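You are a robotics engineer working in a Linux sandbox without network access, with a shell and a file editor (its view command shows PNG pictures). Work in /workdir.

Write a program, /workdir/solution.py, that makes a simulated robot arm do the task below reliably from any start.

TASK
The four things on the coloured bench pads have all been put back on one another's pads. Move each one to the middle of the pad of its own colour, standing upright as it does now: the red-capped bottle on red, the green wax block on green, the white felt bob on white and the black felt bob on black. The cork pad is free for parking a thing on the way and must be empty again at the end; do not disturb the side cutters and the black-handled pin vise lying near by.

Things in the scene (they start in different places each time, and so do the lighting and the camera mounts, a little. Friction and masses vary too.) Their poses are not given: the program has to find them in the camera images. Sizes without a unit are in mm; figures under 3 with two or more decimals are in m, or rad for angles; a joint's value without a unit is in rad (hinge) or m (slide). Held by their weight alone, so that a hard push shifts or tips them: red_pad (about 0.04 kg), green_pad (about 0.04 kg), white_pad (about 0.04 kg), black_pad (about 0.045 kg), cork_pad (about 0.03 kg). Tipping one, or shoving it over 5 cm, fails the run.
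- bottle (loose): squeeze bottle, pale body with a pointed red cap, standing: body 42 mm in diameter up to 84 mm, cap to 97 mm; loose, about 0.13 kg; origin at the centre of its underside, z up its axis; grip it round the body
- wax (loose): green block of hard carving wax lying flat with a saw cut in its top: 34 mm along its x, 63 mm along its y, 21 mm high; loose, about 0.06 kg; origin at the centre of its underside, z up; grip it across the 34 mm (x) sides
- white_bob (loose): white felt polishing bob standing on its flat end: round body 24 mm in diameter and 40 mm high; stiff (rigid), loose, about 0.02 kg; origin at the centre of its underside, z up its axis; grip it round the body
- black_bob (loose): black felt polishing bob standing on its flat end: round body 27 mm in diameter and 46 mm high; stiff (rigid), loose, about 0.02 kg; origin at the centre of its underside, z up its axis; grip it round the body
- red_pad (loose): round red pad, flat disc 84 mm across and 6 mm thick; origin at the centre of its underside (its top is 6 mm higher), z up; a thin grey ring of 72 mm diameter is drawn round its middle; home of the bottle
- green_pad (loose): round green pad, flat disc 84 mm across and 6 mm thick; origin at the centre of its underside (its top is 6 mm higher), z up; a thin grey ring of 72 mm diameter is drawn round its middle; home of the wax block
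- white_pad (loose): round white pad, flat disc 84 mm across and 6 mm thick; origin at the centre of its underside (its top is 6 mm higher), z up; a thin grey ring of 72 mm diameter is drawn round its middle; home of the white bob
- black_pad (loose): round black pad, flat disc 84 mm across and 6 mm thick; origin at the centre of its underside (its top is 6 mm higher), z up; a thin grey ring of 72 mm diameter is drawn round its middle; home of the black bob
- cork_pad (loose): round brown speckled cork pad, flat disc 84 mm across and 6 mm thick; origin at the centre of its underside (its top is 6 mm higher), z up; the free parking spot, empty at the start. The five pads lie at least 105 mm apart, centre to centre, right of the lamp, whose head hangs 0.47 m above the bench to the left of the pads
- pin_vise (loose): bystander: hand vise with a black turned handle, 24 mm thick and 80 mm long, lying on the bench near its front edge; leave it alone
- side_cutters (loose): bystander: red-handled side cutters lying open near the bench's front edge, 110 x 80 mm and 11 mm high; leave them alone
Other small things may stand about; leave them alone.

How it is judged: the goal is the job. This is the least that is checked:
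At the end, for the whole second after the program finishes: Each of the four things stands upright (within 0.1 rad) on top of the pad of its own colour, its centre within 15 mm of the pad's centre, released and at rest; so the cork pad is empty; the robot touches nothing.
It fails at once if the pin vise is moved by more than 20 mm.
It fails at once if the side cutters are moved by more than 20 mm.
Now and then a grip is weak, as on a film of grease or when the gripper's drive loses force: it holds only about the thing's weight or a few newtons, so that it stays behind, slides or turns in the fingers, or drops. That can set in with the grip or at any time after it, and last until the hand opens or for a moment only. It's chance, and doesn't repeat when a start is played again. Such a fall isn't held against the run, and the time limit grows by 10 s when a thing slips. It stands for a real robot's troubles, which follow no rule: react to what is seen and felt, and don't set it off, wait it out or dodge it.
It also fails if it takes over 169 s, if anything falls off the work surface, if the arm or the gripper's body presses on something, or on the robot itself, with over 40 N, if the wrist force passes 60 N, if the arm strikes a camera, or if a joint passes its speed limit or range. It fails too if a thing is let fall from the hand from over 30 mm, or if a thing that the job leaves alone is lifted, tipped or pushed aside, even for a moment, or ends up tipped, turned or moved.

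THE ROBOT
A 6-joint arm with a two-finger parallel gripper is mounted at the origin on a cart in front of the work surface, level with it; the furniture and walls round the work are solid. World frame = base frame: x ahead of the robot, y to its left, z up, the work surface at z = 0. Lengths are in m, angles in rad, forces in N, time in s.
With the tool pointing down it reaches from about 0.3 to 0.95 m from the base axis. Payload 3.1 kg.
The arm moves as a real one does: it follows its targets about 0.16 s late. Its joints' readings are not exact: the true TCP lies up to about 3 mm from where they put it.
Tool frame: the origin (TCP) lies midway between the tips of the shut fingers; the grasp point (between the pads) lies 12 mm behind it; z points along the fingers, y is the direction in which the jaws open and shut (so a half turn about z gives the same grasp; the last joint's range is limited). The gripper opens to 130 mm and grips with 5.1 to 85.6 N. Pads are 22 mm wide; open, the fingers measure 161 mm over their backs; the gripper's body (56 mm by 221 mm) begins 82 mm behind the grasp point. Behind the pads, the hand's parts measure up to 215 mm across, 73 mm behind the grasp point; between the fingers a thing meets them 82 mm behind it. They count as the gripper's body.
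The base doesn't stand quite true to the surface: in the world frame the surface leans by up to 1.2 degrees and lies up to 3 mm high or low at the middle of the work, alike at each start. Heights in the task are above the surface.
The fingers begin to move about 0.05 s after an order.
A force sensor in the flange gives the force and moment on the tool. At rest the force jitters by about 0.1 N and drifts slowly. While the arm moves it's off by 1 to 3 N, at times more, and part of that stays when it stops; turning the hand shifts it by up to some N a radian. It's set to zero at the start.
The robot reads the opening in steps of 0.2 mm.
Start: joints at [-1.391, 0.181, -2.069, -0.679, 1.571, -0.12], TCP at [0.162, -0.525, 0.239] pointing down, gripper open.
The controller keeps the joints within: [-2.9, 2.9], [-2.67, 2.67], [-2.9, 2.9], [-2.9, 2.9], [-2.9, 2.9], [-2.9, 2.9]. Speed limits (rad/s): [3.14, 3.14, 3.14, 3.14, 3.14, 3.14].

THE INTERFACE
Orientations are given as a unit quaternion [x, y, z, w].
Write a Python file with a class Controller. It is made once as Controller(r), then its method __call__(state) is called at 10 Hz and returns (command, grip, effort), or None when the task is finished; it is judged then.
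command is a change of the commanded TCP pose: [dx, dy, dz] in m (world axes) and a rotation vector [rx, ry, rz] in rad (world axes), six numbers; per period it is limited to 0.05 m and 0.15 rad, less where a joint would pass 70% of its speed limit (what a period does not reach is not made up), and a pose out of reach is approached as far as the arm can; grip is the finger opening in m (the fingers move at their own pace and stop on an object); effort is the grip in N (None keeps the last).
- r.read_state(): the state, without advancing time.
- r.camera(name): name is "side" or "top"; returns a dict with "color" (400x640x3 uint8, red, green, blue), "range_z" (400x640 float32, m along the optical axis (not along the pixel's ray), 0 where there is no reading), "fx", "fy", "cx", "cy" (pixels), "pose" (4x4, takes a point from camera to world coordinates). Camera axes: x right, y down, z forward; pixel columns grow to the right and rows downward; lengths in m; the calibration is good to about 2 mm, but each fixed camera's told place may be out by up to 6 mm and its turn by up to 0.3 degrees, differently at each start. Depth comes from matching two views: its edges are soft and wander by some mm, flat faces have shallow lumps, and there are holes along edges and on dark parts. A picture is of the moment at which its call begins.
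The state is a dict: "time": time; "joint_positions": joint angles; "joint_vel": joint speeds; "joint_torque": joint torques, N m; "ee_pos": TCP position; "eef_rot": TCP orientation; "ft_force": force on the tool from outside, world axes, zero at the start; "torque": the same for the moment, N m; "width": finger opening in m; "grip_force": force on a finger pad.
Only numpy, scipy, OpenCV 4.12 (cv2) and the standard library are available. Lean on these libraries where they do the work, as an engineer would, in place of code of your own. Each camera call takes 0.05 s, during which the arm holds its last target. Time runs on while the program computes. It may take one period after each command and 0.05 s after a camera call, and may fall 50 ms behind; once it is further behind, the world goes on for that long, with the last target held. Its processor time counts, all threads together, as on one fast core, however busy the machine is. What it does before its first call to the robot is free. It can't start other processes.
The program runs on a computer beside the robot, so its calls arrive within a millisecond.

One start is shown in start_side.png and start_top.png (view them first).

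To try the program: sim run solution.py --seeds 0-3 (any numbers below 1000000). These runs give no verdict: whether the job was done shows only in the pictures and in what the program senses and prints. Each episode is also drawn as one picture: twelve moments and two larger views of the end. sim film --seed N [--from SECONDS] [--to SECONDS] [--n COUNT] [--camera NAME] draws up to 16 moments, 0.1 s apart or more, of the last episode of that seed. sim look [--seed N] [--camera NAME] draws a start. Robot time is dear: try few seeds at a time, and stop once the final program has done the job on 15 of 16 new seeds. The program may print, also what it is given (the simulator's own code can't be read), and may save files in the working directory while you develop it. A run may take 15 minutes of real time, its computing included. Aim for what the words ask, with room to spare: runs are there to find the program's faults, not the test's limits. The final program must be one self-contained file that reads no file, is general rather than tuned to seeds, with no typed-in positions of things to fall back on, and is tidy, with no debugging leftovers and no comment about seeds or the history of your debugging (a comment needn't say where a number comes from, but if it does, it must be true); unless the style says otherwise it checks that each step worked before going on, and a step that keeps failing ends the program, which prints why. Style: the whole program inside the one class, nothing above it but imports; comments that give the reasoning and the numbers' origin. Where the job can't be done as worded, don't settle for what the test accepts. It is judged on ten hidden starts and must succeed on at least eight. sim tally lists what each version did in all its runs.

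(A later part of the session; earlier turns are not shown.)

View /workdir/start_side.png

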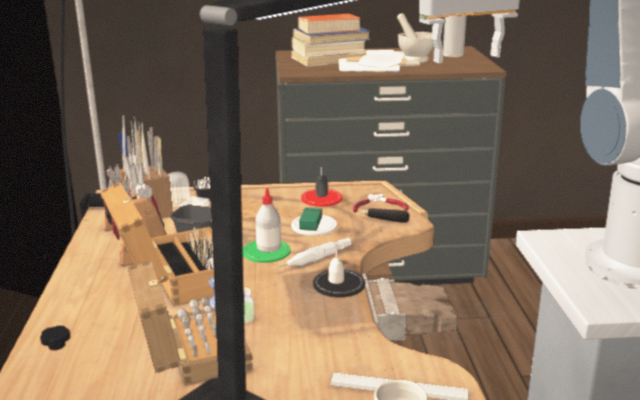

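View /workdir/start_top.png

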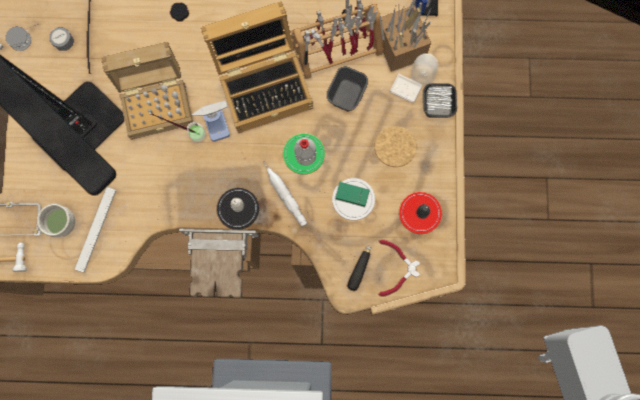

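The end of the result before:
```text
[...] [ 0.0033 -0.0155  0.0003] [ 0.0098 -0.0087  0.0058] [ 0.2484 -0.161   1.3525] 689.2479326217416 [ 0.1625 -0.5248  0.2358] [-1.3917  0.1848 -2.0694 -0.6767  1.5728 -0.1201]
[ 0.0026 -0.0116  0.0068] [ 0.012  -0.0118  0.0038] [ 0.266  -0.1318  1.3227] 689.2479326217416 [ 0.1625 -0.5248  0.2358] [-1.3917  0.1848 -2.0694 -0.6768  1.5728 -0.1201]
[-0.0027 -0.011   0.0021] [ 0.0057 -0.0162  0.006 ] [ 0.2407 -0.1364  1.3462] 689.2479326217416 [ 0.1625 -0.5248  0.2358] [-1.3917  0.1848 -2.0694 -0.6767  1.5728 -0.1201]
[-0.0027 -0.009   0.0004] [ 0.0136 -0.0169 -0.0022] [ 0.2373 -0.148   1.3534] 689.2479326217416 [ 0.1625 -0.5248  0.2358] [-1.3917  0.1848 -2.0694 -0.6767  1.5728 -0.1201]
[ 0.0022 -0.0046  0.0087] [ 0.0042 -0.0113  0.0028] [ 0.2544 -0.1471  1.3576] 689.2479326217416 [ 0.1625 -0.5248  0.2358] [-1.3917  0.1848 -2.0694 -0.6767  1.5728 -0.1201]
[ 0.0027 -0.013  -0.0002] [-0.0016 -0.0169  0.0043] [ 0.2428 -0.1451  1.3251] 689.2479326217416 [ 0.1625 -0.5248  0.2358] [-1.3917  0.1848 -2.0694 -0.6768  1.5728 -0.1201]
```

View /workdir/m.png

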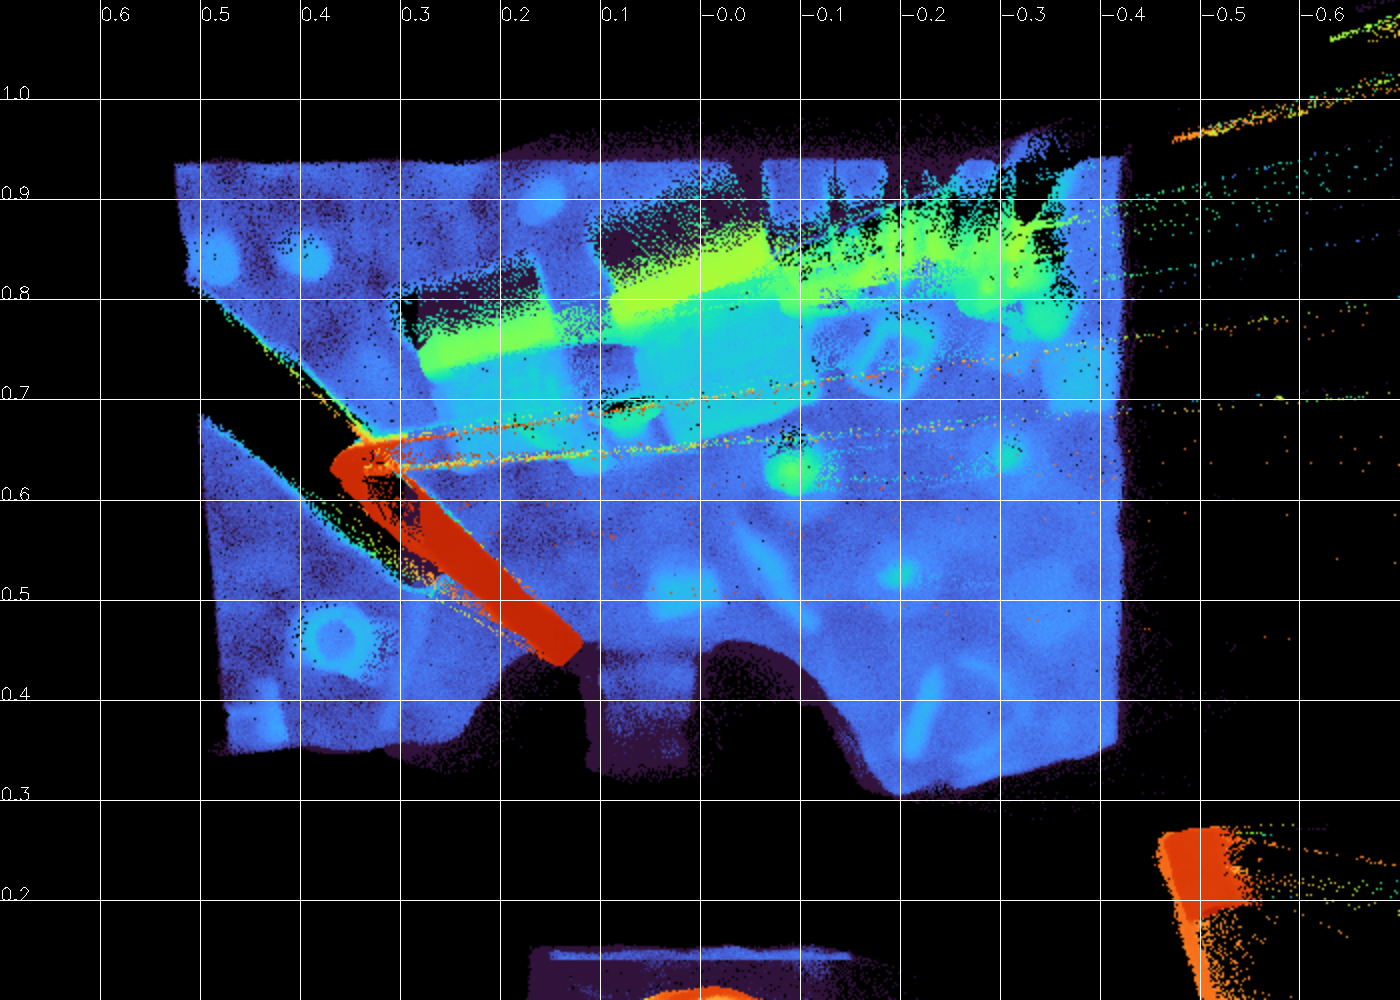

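```bash
cd /workdir; cat > probe.py <<'E'
import numpy as np, pickle
from scipy.spatial.transform import Rotation as R
def ori(yaw,tilt=0):
    return R.from_euler('z',yaw)*R.from_euler('y',-tilt)*R.from_euler('x',np.pi)
class Controller:
    def __init__(s, r):
        s.r=r; s.g=None; s.log=[]; s.shots=[]; s.w=.13
    def __call__(s, st):
        s.st=st
        if s.g is None:
            s.p=np.array(st['ee_pos']); s.R=R.from_quat(st['eef_rot']); s.g=s.plan()
        s.log.append((st,s.p.copy(),s.R.as_quat(),s.w))
        try: return next(s.g), s.w, 20
        except StopIteration:
            pickle.dump((s.log,s.shots),open('/workdir/data/probe.pkl','wb')); return None
    def move(s,p,Rt,v=.25,w=.9):
        p0,R0=s.p.copy(),s.R; d=np.array(p)-p0; rv=(Rt*R0.inv()).as_rotvec()
        n=int(np.ceil(15*max(np.linalg.norm(d)/v,np.linalg.norm(rv)/w,.2)))
        for i in range(1,n+1):
            t=i/n; t=t*t*(3-2*t); pn=p0+d*t; Rn=R.from_rotvec(rv*t)*R0
            c=np.r_[pn-s.p,(Rn*s.R.inv()).as_rotvec()]; s.p,s.R=pn,Rn
            yield c
    def wait(s,n):
        for i in range(n): yield np.zeros(6)
    def shot(s):
        s.shots.append((s.r.read_state(),s.r.camera('top'),s.r.camera('side')))
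    def plan(s):
        s.shot()
        yield from s.move([.5,-.25,.2],ori(0)); yield from s.wait(6); s.shot()
        s.w=0; yield from s.wait(15); s.shot()
        yield from s.move([.55,-.22,.17],ori(0,.8)); yield from s.wait(6); s.shot()
        s.w=.05; yield from s.wait(8); s.shot()
        s.w=0
        yield from s.move([.55,-.15,.17],ori(np.pi/2,.6)); yield from s.wait(6); s.shot()
        yield from s.move([.55,-.15,.17],ori(np.pi/2,0)); yield from s.wait(6); s.shot()
        yield from s.move([.5,-.2,.17],ori(0,-.6)); yield from s.wait(6); s.shot()
        s.w=.13
        yield from s.move([.5,-.08,.17],ori(0,0)); yield from s.wait(10); s.shot()
E
sim run probe.py --seeds 0; ls pics
```

```text
seed 0: ran (20.2 s)
  peaks (forces smoothed over 0.04 s; joint_speed as a share of its limit): {'wrist_N': 1.22, 'joint_speed': 0.57}
seed 0 drawn, picture: /workdir/pics/film_13_0.png
1 run
film_13_0.png
look_1.png
look_2.png
look_3.png
```

View /workdir/pics/film_13_0.png

```bash
cd /workdir; cat > v4.py <<'E'
import pickle, numpy as np, cv2
from scipy.spatial.transform import Rotation as R
np.set_printoptions(precision=4,suppress=True,linewidth=200)
log,shots=pickle.load(open('data/probe.pkl','rb'))
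def proj(c,p):
    q=np.linalg.inv(c['pose'])@np.r_[p,1];return np.array([q[0]/q[2]*c['fx']+c['cx'],q[1]/q[2]*c['fy']+c['cy']])
T=[];S=[]
for st,t,s in shots[1:]:
    for c,L in((t,T),(s,S)):
        u=proj(c,st['ee_pos']);im=cv2.getRectSubPix(c['color'],(160,160),(round(u[0])-.5,round(u[1])-.5));im=cv2.resize(im,None,fx=3,fy=3,interpolation=cv2.INTER_CUBIC)
        cv2.circle(im,tuple(((u-np.round(u)+80.5)*3).astype(int)),2,(0,255,255),-1);L.append(im)
cv2.imwrite('m.png',np.vstack([np.hstack(T[:4]),np.hstack(T[4:]),np.hstack(S[:4]),np.hstack(S[4:])])[...,::-1])
cv2.imwrite('m2.png',np.vstack([np.hstack([shots[i][1]['color'],shots[i][2]['color']]) for i in (1,3,8)])[...,::-1])
for st,p,q,w in log[::2]:
    print('%.1f'%st['time'],p,(st['ee_pos']-p)*1000,'%.3f'%(R.from_quat(q)*R.from_quat(st['eef_rot']).inv()).magnitude(),st['ft_force'].round(2),'%.4f'%st['width'],round(st['grip_force'],1),st['joint_positions'].round(2))
E
python3 v4.py
```

View /workdir/m.png

View /workdir/m2.png

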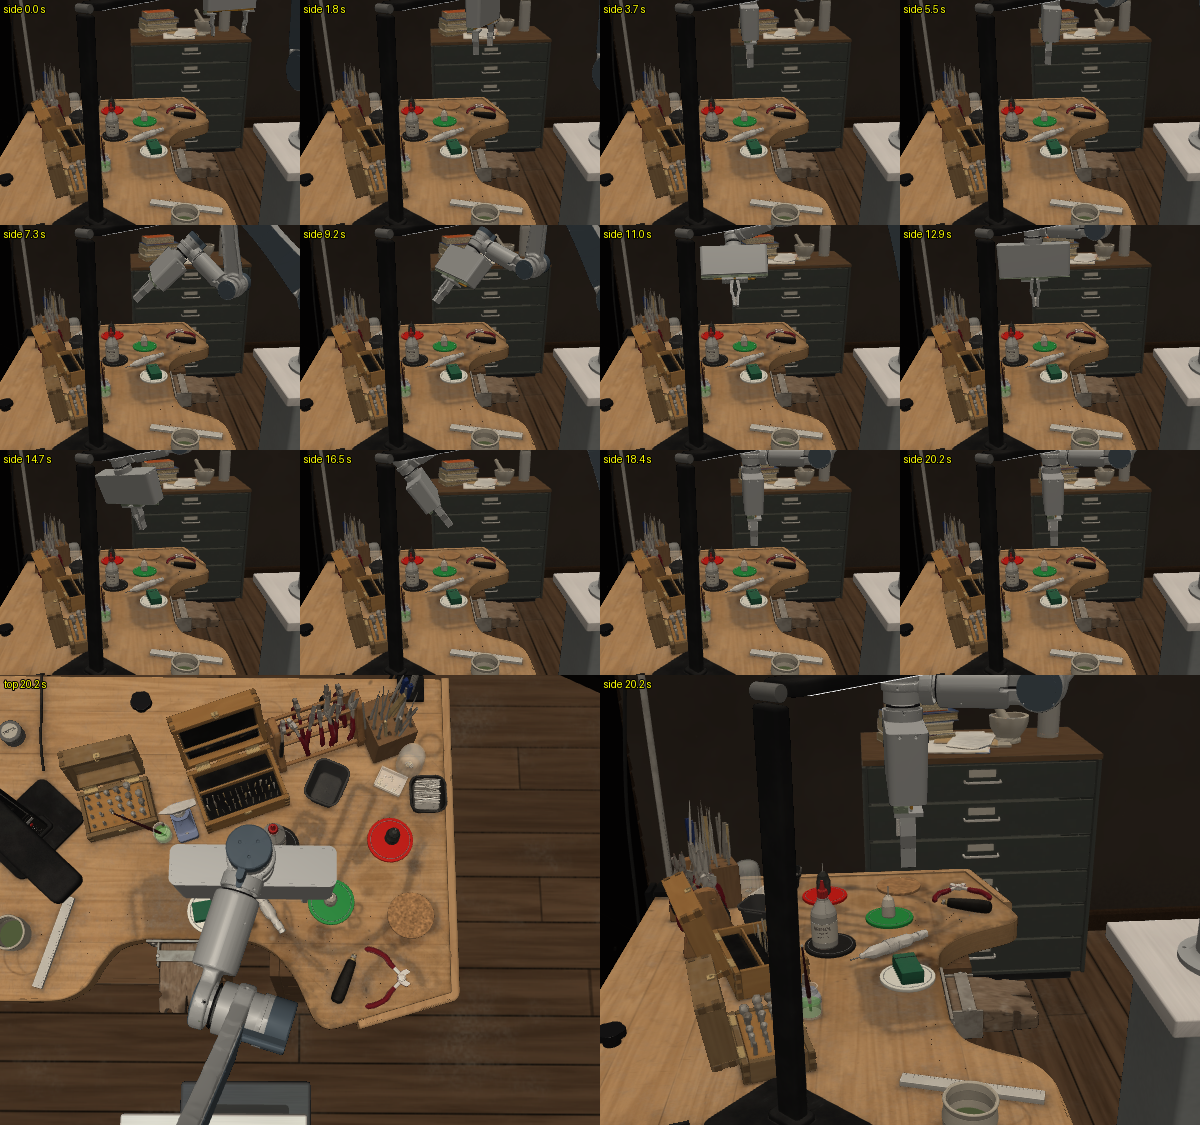

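```text
0.0 [ 0.1625 -0.5248  0.2358] [0. 0. 0.] 0.000 [0. 0. 0.] 0.1304 0.0 [-1.39  0.18 -2.07 -0.68  1.57 -0.12]
0.3 [ 0.1678 -0.5205  0.2352] [-5.441  -4.3029  0.8224] 0.018 [-0.66 -0.34 -0.11] 0.1300 0.0 [-1.39  0.18 -2.07 -0.68  1.57 -0.12]
0.5 [ 0.1825 -0.5085  0.2337] [-11.9344 -10.7068   3.789 ] 0.042 [-1.01 -0.19  0.28] 0.1300 0.0 [-1.37  0.18 -2.08 -0.68  1.57 -0.14]
0.7 [ 0.2051 -0.4901  0.2313] [-16.8763 -14.6593   4.5556] 0.063 [-2.63 -0.24  0.  ] 0.1300 0.0 [-1.34  0.16 -2.1  -0.7   1.57 -0.16]
0.9 [ 0.2338 -0.4667  0.2282] [-21.0737 -18.1596   5.0732] 0.080 [-2.99 -0.89 -0.54] 0.1300 0.0 [-1.28  0.15 -2.13 -0.71  1.57 -0.2 ]
1.1 [ 0.2671 -0.4396  0.2247] [-24.3818 -20.9635   5.4702] 0.092 [-3.01 -0.15 -0.57] 0.1300 0.0 [-1.21  0.14 -2.16 -0.73  1.57 -0.24]
1.3 [ 0.3032 -0.4102  0.2209] [-26.4986 -22.7778   5.732 ] 0.100 [-5.99 -0.55 -0.52] 0.1300 0.0 [-1.13  0.13 -2.18 -0.74  1.57 -0.29]
1.5 [ 0.3406 -0.3798  0.2169] [-27.4844 -23.543    6.4489] 0.104 [-4.68  0.92 -0.47] 0.1300 0.0 [-1.04  0.13 -2.2  -0.76  1.57 -0.34]
1.7 [ 0.3776 -0.3497  0.213 ] [-27.1698 -23.3912   7.5104] 0.102 [-6.26 -0.98 -0.33] 0.1300 0.0 [-0.95  0.14 -2.2  -0.77  1.57 -0.38]
1.9 [ 0.4125 -0.3212  0.2093] [-27.1862 -20.3934   5.3668] 0.095 [-6.58 -1.82 -0.45] 0.1300 0.0 [-0.85  0.15 -2.2  -0.79  1.57 -0.43]
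2.1 [ 0.4437 -0.2958  0.206 ] [-24.5356 -18.0232   5.0875] 0.084 [-8.44 -2.28  0.98] 0.1300 0.0 [-0.77  0.18 -2.18 -0.79  1.57 -0.47]
2.3 [ 0.4696 -0.2748  0.2032] [-19.9403 -13.7672   4.6797] 0.069 [-8.54 -1.44  0.82] 0.1300 0.0 [-0.7   0.2  -2.16 -0.8   1.58 -0.51]
2.5 [ 0.4884 -0.2594  0.2012] [-13.8722  -9.0946   4.3002] 0.048 [-9.76 -4.   -0.64] 0.1300 0.0 [-0.64  0.23 -2.14 -0.8   1.58 -0.55]
2.7 [ 0.4986 -0.2511  0.2001] [-7.5628 -5.709   3.5343] 0.027 [-9.41 -3.34 -1.11] 0.1300 0.0 [-0.6   0.25 -2.12 -0.8   1.57 -0.57]
2.9 [ 0.5  -0.25  0.2 ] [-1.3228 -1.4644  2.864 ] 0.008 [-9.03 -4.72 -0.07] 0.1300 0.0 [-0.59  0.25 -2.11 -0.8   1.57 -0.58]
3.1 [ 0.5  -0.25  0.2 ] [-0.1876 -0.9206  2.8027] 0.007 [-9.28 -4.12 -0.26] 0.1300 0.0 [-0.58  0.26 -2.11 -0.8   1.57 -0.58]
3.3 [ 0.5  -0.25  0.2 ] [-0.7611 -2.2565  2.8182] 0.008 [-9.56 -4.92 -0.33] 0.1300 0.0 [-0.59  0.26 -2.11 -0.8   1.57 -0.58]
3.6 [ 0.5  -0.25  0.2 ] [-0.8128 -2.081   2.8199] 0.008 [-10.09  -4.29  -0.46] 0.1236 0.0 [-0.58  0.26 -2.11 -0.8   1.57 -0.58]
3.8 [ 0.5  -0.25  0.2 ] [-0.661  -1.7805  2.8222] 0.008 [-9.78 -4.46 -0.37] 0.0679 0.0 [-0.58  0.26 -2.11 -0.8   1.57 -0.58]
4.0 [ 0.5  -0.25  0.2 ] [-0.6382 -1.7273  2.8176] 0.008 [-10.05  -4.31  -0.46] 0.0091 0.0 [-0.58  0.26 -2.11 -0.8   1.57 -0.58]
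4.2 [ 0.5  -0.25  0.2 ] [-0.6347 -1.7219  2.8199] 0.008 [-9.86 -4.37 -0.18] 0.0004 0.0 [-0.58  0.26 -2.11 -0.8   1.57 -0.58]
4.4 [ 0.5  -0.25  0.2 ] [-0.6336 -1.7237  2.8221] 0.008 [-9.99 -4.34 -0.08] 0.0004 0.0 [-0.58  0.26 -2.11 -0.8   1.57 -0.58]
4.6 [ 0.5  -0.25  0.2 ] [-0.6361 -1.7216  2.8194] 0.008 [-9.71 -4.27 -0.34] 0.0004 0.0 [-0.58  0.26 -2.11 -0.8   1.57 -0.58]
4.8 [ 0.5  -0.25  0.2 ] [-0.6355 -1.7226  2.8215] 0.008 [-9.65 -4.33 -0.4 ] 0.0004 0.0 [-0.58  0.26 -2.11 -0.8   1.57 -0.58]
5.0 [ 0.5  -0.25  0.2 ] [-0.6343 -1.7211  2.8205] 0.008 [-9.92 -4.34 -0.14] 0.0004 0.0 [-0.58  0.26 -2.11 -0.8   1.57 -0.58]
5.3 [ 0.5028 -0.2483  0.1983] [-1.1278 -2.8737  5.3943] 0.029 [-8.55 -4.88 -0.07] 0.0004 0.0 [-0.58  0.26 -2.11 -0.81  1.57 -0.58]
5.5 [ 0.5099 -0.2441  0.1941] [-3.7124 -4.1668  6.8561] 0.077 [-10.24  -5.31  -0.5 ] 0.0004 0.0 [-0.59  0.26 -2.16 -0.92  1.61 -0.59]
5.7 [ 0.5197 -0.2382  0.1882] [-5.2266 -5.6425  7.4267] 0.109 [-9.29 -5.04 -0.67] 0.0004 0.0 [-0.61  0.29 -2.25 -1.14  1.68 -0.6 ]
5.9 [ 0.5303 -0.2318  0.1818] [-5.4225 -6.4757  7.151 ] 0.120 [-8.84 -6.28 -1.42] 0.0004 0.0 [-0.63  0.37 -2.35 -1.45  1.78 -0.6 ]
6.1 [ 0.5401 -0.2259  0.1759] [-4.662  -6.4877  6.3626] 0.111 [-7.86 -3.82 -3.28] 0.0004 0.0 [-0.65  0.49 -2.44 -1.8   1.88 -0.58]
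6.3 [ 0.5472 -0.2217  0.1717] [-3.0854 -5.2677  5.0996] 0.081 [-8.6  -5.56 -4.82] 0.0004 0.0 [-0.67  0.65 -2.49 -2.12  1.96 -0.55]
6.5 [ 0.55 -0.22  0.17] [-0.5998 -2.8995  2.9539] 0.031 [-7.89 -4.64 -6.  ] 0.0004 0.0 [-0.68  0.76 -2.5  -2.34  2.02 -0.53]
6.7 [ 0.55 -0.22  0.17] [ 0.7933 -1.1183  2.3819] 0.005 [-6.13 -4.33 -5.24] 0.0004 0.0 [-0.68  0.8  -2.5  -2.41  2.04 -0.52]
6.9 [ 0.55 -0.22  0.17] [ 0.3852 -0.7373  2.9026] 0.007 [-6.98 -4.51 -5.09] 0.0004 0.0 [-0.68  0.8  -2.5  -2.41  2.04 -0.51]
7.1 [ 0.55 -0.22  0.17] [ 0.0797 -0.7608  2.8519] 0.007 [-6.68 -4.09 -5.48] 0.0004 0.0 [-0.68  0.8  -2.5  -2.42  2.04 -0.51]
7.4 [ 0.55 -0.22  0.17] [-0.0459 -0.7294  2.7415] 0.007 [-6.61 -4.38 -5.44] 0.0330 0.0 [-0.69  0.8  -2.5  -2.42  2.04 -0.51]
7.6 [ 0.55 -0.22  0.17] [-0.0622 -0.7067  2.7129] 0.007 [-6.63 -4.39 -5.49] 0.0497 0.0 [-0.69  0.8  -2.5  -2.42  2.04 -0.51]
7.8 [ 0.55 -0.22  0.17] [-0.0656 -0.6983  2.7053] 0.007 [-6.37 -4.18 -5.58] 0.0501 0.0 [-0.69  0.8  -2.5  -2.42  2.04 -0.51]
8.0 [ 0.55 -0.22  0.17] [-0.0667 -0.6954  2.7043] 0.007 [-6.51 -4.15 -5.54] 0.0501 0.0 [-0.69  0.8  -2.5  -2.42  2.04 -0.51]
8.3 [ 0.55   -0.2189  0.17  ] [-0.0047 -1.4834  2.7278] 0.023 [-6.2  -4.47 -4.86] 0.0175 0.0 [-0.69  0.8  -2.5  -2.41  2.05 -0.52]
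8.5 [ 0.55   -0.2158  0.17  ] [-0.3486 -2.6077  1.6512] 0.053 [-6.48 -4.56 -5.42] 0.0004 0.0 [-0.69  0.79 -2.5  -2.38  2.07 -0.56]
8.7 [ 0.55   -0.2112  0.17  ] [-0.9993 -3.3346  1.2193] 0.080 [-7.15 -5.95 -5.16] 0.0004 0.0 [-0.7   0.76 -2.5  -2.3   2.11 -0.65]
8.9 [ 0.55   -0.2052  0.17  ] [-1.0306 -4.3535  0.9836] 0.102 [-7.59 -6.7  -5.8 ] 0.0004 0.0 [-0.72  0.71 -2.49 -2.16  2.17 -0.79]
9.1 [ 0.55   -0.1983  0.17  ] [-1.0168 -5.1614  0.6979] 0.118 [-8.69 -7.18 -5.42] 0.0004 0.0 [-0.73  0.64 -2.47 -1.97  2.22 -0.96]
9.3 [ 0.55   -0.1908  0.17  ] [-0.986  -5.7137  0.3766] 0.128 [-8.38 -8.48 -5.9 ] 0.0004 0.0 [-0.73  0.56 -2.43 -1.72  2.26 -1.16]
9.5 [ 0.55   -0.1831  0.17  ] [-1.351  -7.0752  0.0883] 0.135 [-9.04 -9.21 -4.99] 0.0004 0.0 [-0.73  0.48 -2.37 -1.44  2.27 -1.38]
9.7 [ 0.55   -0.1754  0.17  ] [-1.2425 -6.9122  0.2233] 0.135 [ -7.98 -10.31  -5.27] 0.0004 0.0 [-0.72  0.42 -2.29 -1.17  2.26 -1.59]
9.9 [ 0.55   -0.1681  0.17  ] [-1.362  -6.4969  0.201 ] 0.129 [ -9.03 -11.04  -5.37] 0.0004 0.0 [-0.69  0.39 -2.2  -0.92  2.24 -1.78]
10.1 [ 0.55   -0.1617  0.17  ] [-1.5257 -5.7617  0.2571] 0.116 [ -6.73 -12.6   -4.66] 0.0004 0.0 [-0.67  0.38 -2.11 -0.72  2.2  -1.94]
10.3 [ 0.55   -0.1563  0.17  ] [-1.6347 -4.8417  1.3126] 0.097 [ -6.77 -14.02  -4.25] 0.0004 0.0 [-0.64  0.37 -2.03 -0.57  2.15 -2.07]
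10.5 [ 0.55   -0.1524  0.17  ] [-1.5944 -3.734   2.3633] 0.073 [ -6.19 -14.25  -3.73] 0.0004 0.0 [-0.62  0.38 -1.97 -0.47  2.11 -2.16]
10.7 [ 0.55   -0.1503  0.17  ] [-1.6071 -2.3635  2.4613] 0.043 [ -5.18 -14.76  -3.76] 0.0004 0.0 [-0.6   0.39 -1.93 -0.4   2.08 -2.22]
10.9 [ 0.55 -0.15  0.17] [-0.6762 -1.0646  2.6745] 0.012 [ -5.53 -14.6   -4.28] 0.0004 0.0 [-0.59  0.39 -1.91 -0.37  2.07 -2.25]
11.1 [ 0.55 -0.15  0.17] [-0.311  -0.6655  2.6387] 0.008 [ -5.92 -14.96  -4.63] 0.0004 0.0 [-0.59  0.39 -1.91 -0.36  2.07 -2.26]
11.3 [ 0.55 -0.15  0.17] [-0.1412 -0.6238  2.6741] 0.007 [ -6.06 -14.73  -4.58] 0.0004 0.0 [-0.59  0.39 -1.91 -0.36  2.07 -2.26]
11.6 [ 0.55 -0.15  0.17] [-0.2063 -0.6467  2.577 ] 0.022 [ -6.36 -14.86  -4.56] 0.0004 0.0 [-0.59  0.39 -1.91 -0.36  2.06 -2.26]
11.8 [ 0.55 -0.15  0.17] [ 0.4967 -1.434   1.8179] 0.089 [ -5.98 -15.22  -4.16] 0.0004 0.0 [-0.58  0.39 -1.92 -0.41  2.03 -2.23]
12.0 [ 0.55 -0.15  0.17] [ 0.4783 -1.1737  1.533 ] 0.132 [ -5.56 -16.53  -3.99] 0.0004 0.0 [-0.54  0.36 -1.97 -0.53  1.94 -2.16]
12.2 [ 0.55 -0.15  0.17] [ 0.5611 -0.8028  1.4261] 0.134 [ -5.62 -16.75  -1.06] 0.0004 0.0 [-0.48  0.34 -2.03 -0.68  1.8  -2.07]
12.4 [ 0.55 -0.15  0.17] [0.8992 0.2855 1.5946] 0.092 [ -7.04 -15.94  -1.68] 0.0004 0.0 [-0.42  0.33 -2.08 -0.8   1.67 -2.  ]
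12.6 [ 0.55 -0.15  0.17] [1.1481 1.2451 1.9479] 0.025 [ -5.16 -15.52   0.02] 0.0004 0.0 [-0.39  0.33 -2.11 -0.86  1.59 -1.96]
12.8 [ 0.55 -0.15  0.17] [ 0.4601 -0.0162  2.4499] 0.008 [ -5.78 -15.92  -0.12] 0.0004 0.0 [-0.39  0.33 -2.11 -0.87  1.58 -1.96]
13.0 [ 0.55 -0.15  0.17] [-0.2885 -2.017   2.6808] 0.007 [ -6.   -18.19  -0.23] 0.0004 0.0 [-0.39  0.33 -2.11 -0.87  1.58 -1.96]
13.3 [ 0.5498 -0.1502  0.17  ] [-0.0548 -1.2598  2.7273] 0.010 [ -5.63 -16.88  -0.68] 0.0004 0.0 [-0.39  0.33 -2.11 -0.87  1.58 -1.96]
13.5 [ 0.5484 -0.1516  0.17  ] [0.7288 0.1863 2.5675] 0.038 [ -6.31 -16.1    0.03] 0.0004 0.0 [-0.39  0.33 -2.11 -0.87  1.57 -1.94]
13.7 [ 0.5458 -0.1542  0.17  ] [1.012  1.7886 1.8962] 0.067 [ -6.18 -16.36   0.01] 0.0004 0.0 [-0.38  0.33 -2.11 -0.85  1.55 -1.88]
13.9 [ 0.5422 -0.1578  0.17  ] [2.1427 3.5601 1.8087] 0.094 [ -7.76 -16.03   0.74] 0.0004 0.0 [-0.37  0.33 -2.09 -0.82  1.52 -1.79]
14.1 [ 0.5378 -0.1622  0.17  ] [2.7774 4.1538 2.2896] 0.112 [ -8.22 -14.3    2.18] 0.0004 0.0 [-0.36  0.33 -2.07 -0.77  1.48 -1.66]
14.3 [ 0.5329 -0.1671  0.17  ] [3.4121 4.5335 3.5371] 0.125 [ -8.43 -13.35   1.67] 0.0004 0.0 [-0.36  0.33 -2.04 -0.7   1.44 -1.51]
14.5 [ 0.5277 -0.1723  0.17  ] [3.6547 4.8201 3.5245] 0.133 [ -8.88 -11.88   2.72] 0.0004 0.0 [-0.35  0.34 -2.   -0.61  1.4  -1.34]
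14.7 [ 0.5223 -0.1777  0.17  ] [3.7701 4.9214 3.4444] 0.136 [ -9.67 -11.41   1.95] 0.0004 0.0 [-0.35  0.35 -1.96 -0.52  1.37 -1.17]
14.9 [ 0.5171 -0.1829  0.17  ] [4.0583 5.8607 3.3817] 0.135 [-10.85 -10.57   2.47] 0.0004 0.0 [-0.35  0.36 -1.9  -0.41  1.35 -1.  ]
15.1 [ 0.5122 -0.1878  0.17  ] [3.9217 5.8136 3.3565] 0.127 [-10.43  -7.47   4.48] 0.0004 0.0 [-0.36  0.38 -1.85 -0.31  1.34 -0.83]
15.3 [ 0.5078 -0.1922  0.17  ] [3.5416 5.4112 3.3529] 0.113 [-10.3   -7.39   3.45] 0.0004 0.0 [-0.37  0.4  -1.8  -0.21  1.33 -0.68]
15.5 [ 0.5042 -0.1958  0.17  ] [2.8858 4.4671 3.4417] 0.094 [-9.27 -6.65  4.86] 0.0004 0.0 [-0.38  0.42 -1.75 -0.13  1.33 -0.55]
15.7 [ 0.5016 -0.1984  0.17  ] [2.1463 3.6965 3.4565] 0.070 [-8.92 -5.17  4.57] 0.0004 0.0 [-0.39  0.44 -1.72 -0.07  1.34 -0.45]
15.9 [ 0.5002 -0.1998  0.17  ] [1.2227 2.6631 3.4868] 0.041 [-8.55 -4.37  4.18] 0.0004 0.0 [-0.4   0.45 -1.69 -0.03  1.35 -0.38]
16.1 [ 0.5  -0.2   0.17] [0.2636 0.5541 3.0982] 0.013 [-8.17 -4.3   4.58] 0.0004 0.0 [-0.4   0.46 -1.68 -0.01  1.35 -0.35]
16.3 [ 0.5  -0.2   0.17] [ 0.0031 -0.2426  2.8013] 0.008 [-8.54 -4.53  4.38] 0.0004 0.0 [-0.4   0.46 -1.68 -0.01  1.35 -0.34]
16.5 [ 0.5  -0.2   0.17] [-0.0191 -0.4418  2.7056] 0.007 [-8.71 -4.16  4.43] 0.0004 0.0 [-0.4   0.46 -1.68 -0.01  1.35 -0.34]
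16.8 [ 0.5    -0.1972  0.17  ] [-0.0155 -3.3112  2.6941] 0.008 [-8.6  -4.19  4.8 ] 0.0070 0.0 [-0.4   0.46 -1.68 -0.01  1.35 -0.34]
17.0 [ 0.5    -0.1781  0.17  ] [  0.3241 -16.2708   1.8866] 0.065 [-8.55 -5.64  4.06] 0.0625 0.0 [-0.4   0.44 -1.72 -0.06  1.36 -0.34]
17.2 [ 0.5    -0.1482  0.17  ] [  0.6641 -24.4765   1.8958] 0.105 [-8.3  -6.02  2.86] 0.1211 0.0 [-0.38  0.38 -1.83 -0.22  1.41 -0.34]
17.4 [ 0.5    -0.1161  0.17  ] [  1.0569 -26.2018   1.8657] 0.114 [-10.39  -4.52   1.86] 0.1298 0.0 [-0.35  0.3  -1.99 -0.45  1.47 -0.34]
17.6 [ 0.5    -0.0905  0.17  ] [  1.1278 -21.1509   1.8338] 0.091 [-9.89 -3.54 -0.68] 0.1300 0.0 [-0.32  0.25 -2.14 -0.69  1.52 -0.32]
17.8 [ 0.5  -0.08  0.17] [ 0.8336 -8.3752  1.9849] 0.036 [-9.54 -3.92  1.13] 0.1300 0.0 [-0.3   0.23 -2.25 -0.87  1.56 -0.3 ]
18.0 [ 0.5  -0.08  0.17] [ 0.5607 -1.2788  2.4072] 0.004 [-9.77 -4.08  0.08] 0.1300 0.0 [-0.29  0.23 -2.28 -0.94  1.57 -0.29]
18.2 [ 0.5  -0.08  0.17] [ 0.1924 -1.1221  2.6641] 0.006 [-9.52 -4.79 -0.41] 0.1300 0.0 [-0.29  0.23 -2.29 -0.95  1.57 -0.29]
18.4 [ 0.5  -0.08  0.17] [-0.3838 -2.6979  2.7287] 0.008 [-9.24 -4.52 -0.09] 0.1300 0.0 [-0.29  0.23 -2.29 -0.95  1.57 -0.29]
18.6 [ 0.5  -0.08  0.17] [-0.1922 -1.4485  2.7401] 0.007 [-9.89 -4.44  0.24] 0.1300 0.0 [-0.29  0.23 -2.29 -0.95  1.57 -0.29]
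18.8 [ 0.5  -0.08  0.17] [-0.0964 -0.8766  2.7325] 0.007 [-9.62 -4.44 -0.37] 0.1300 0.0 [-0.29  0.23 -2.29 -0.95  1.57 -0.29]
```

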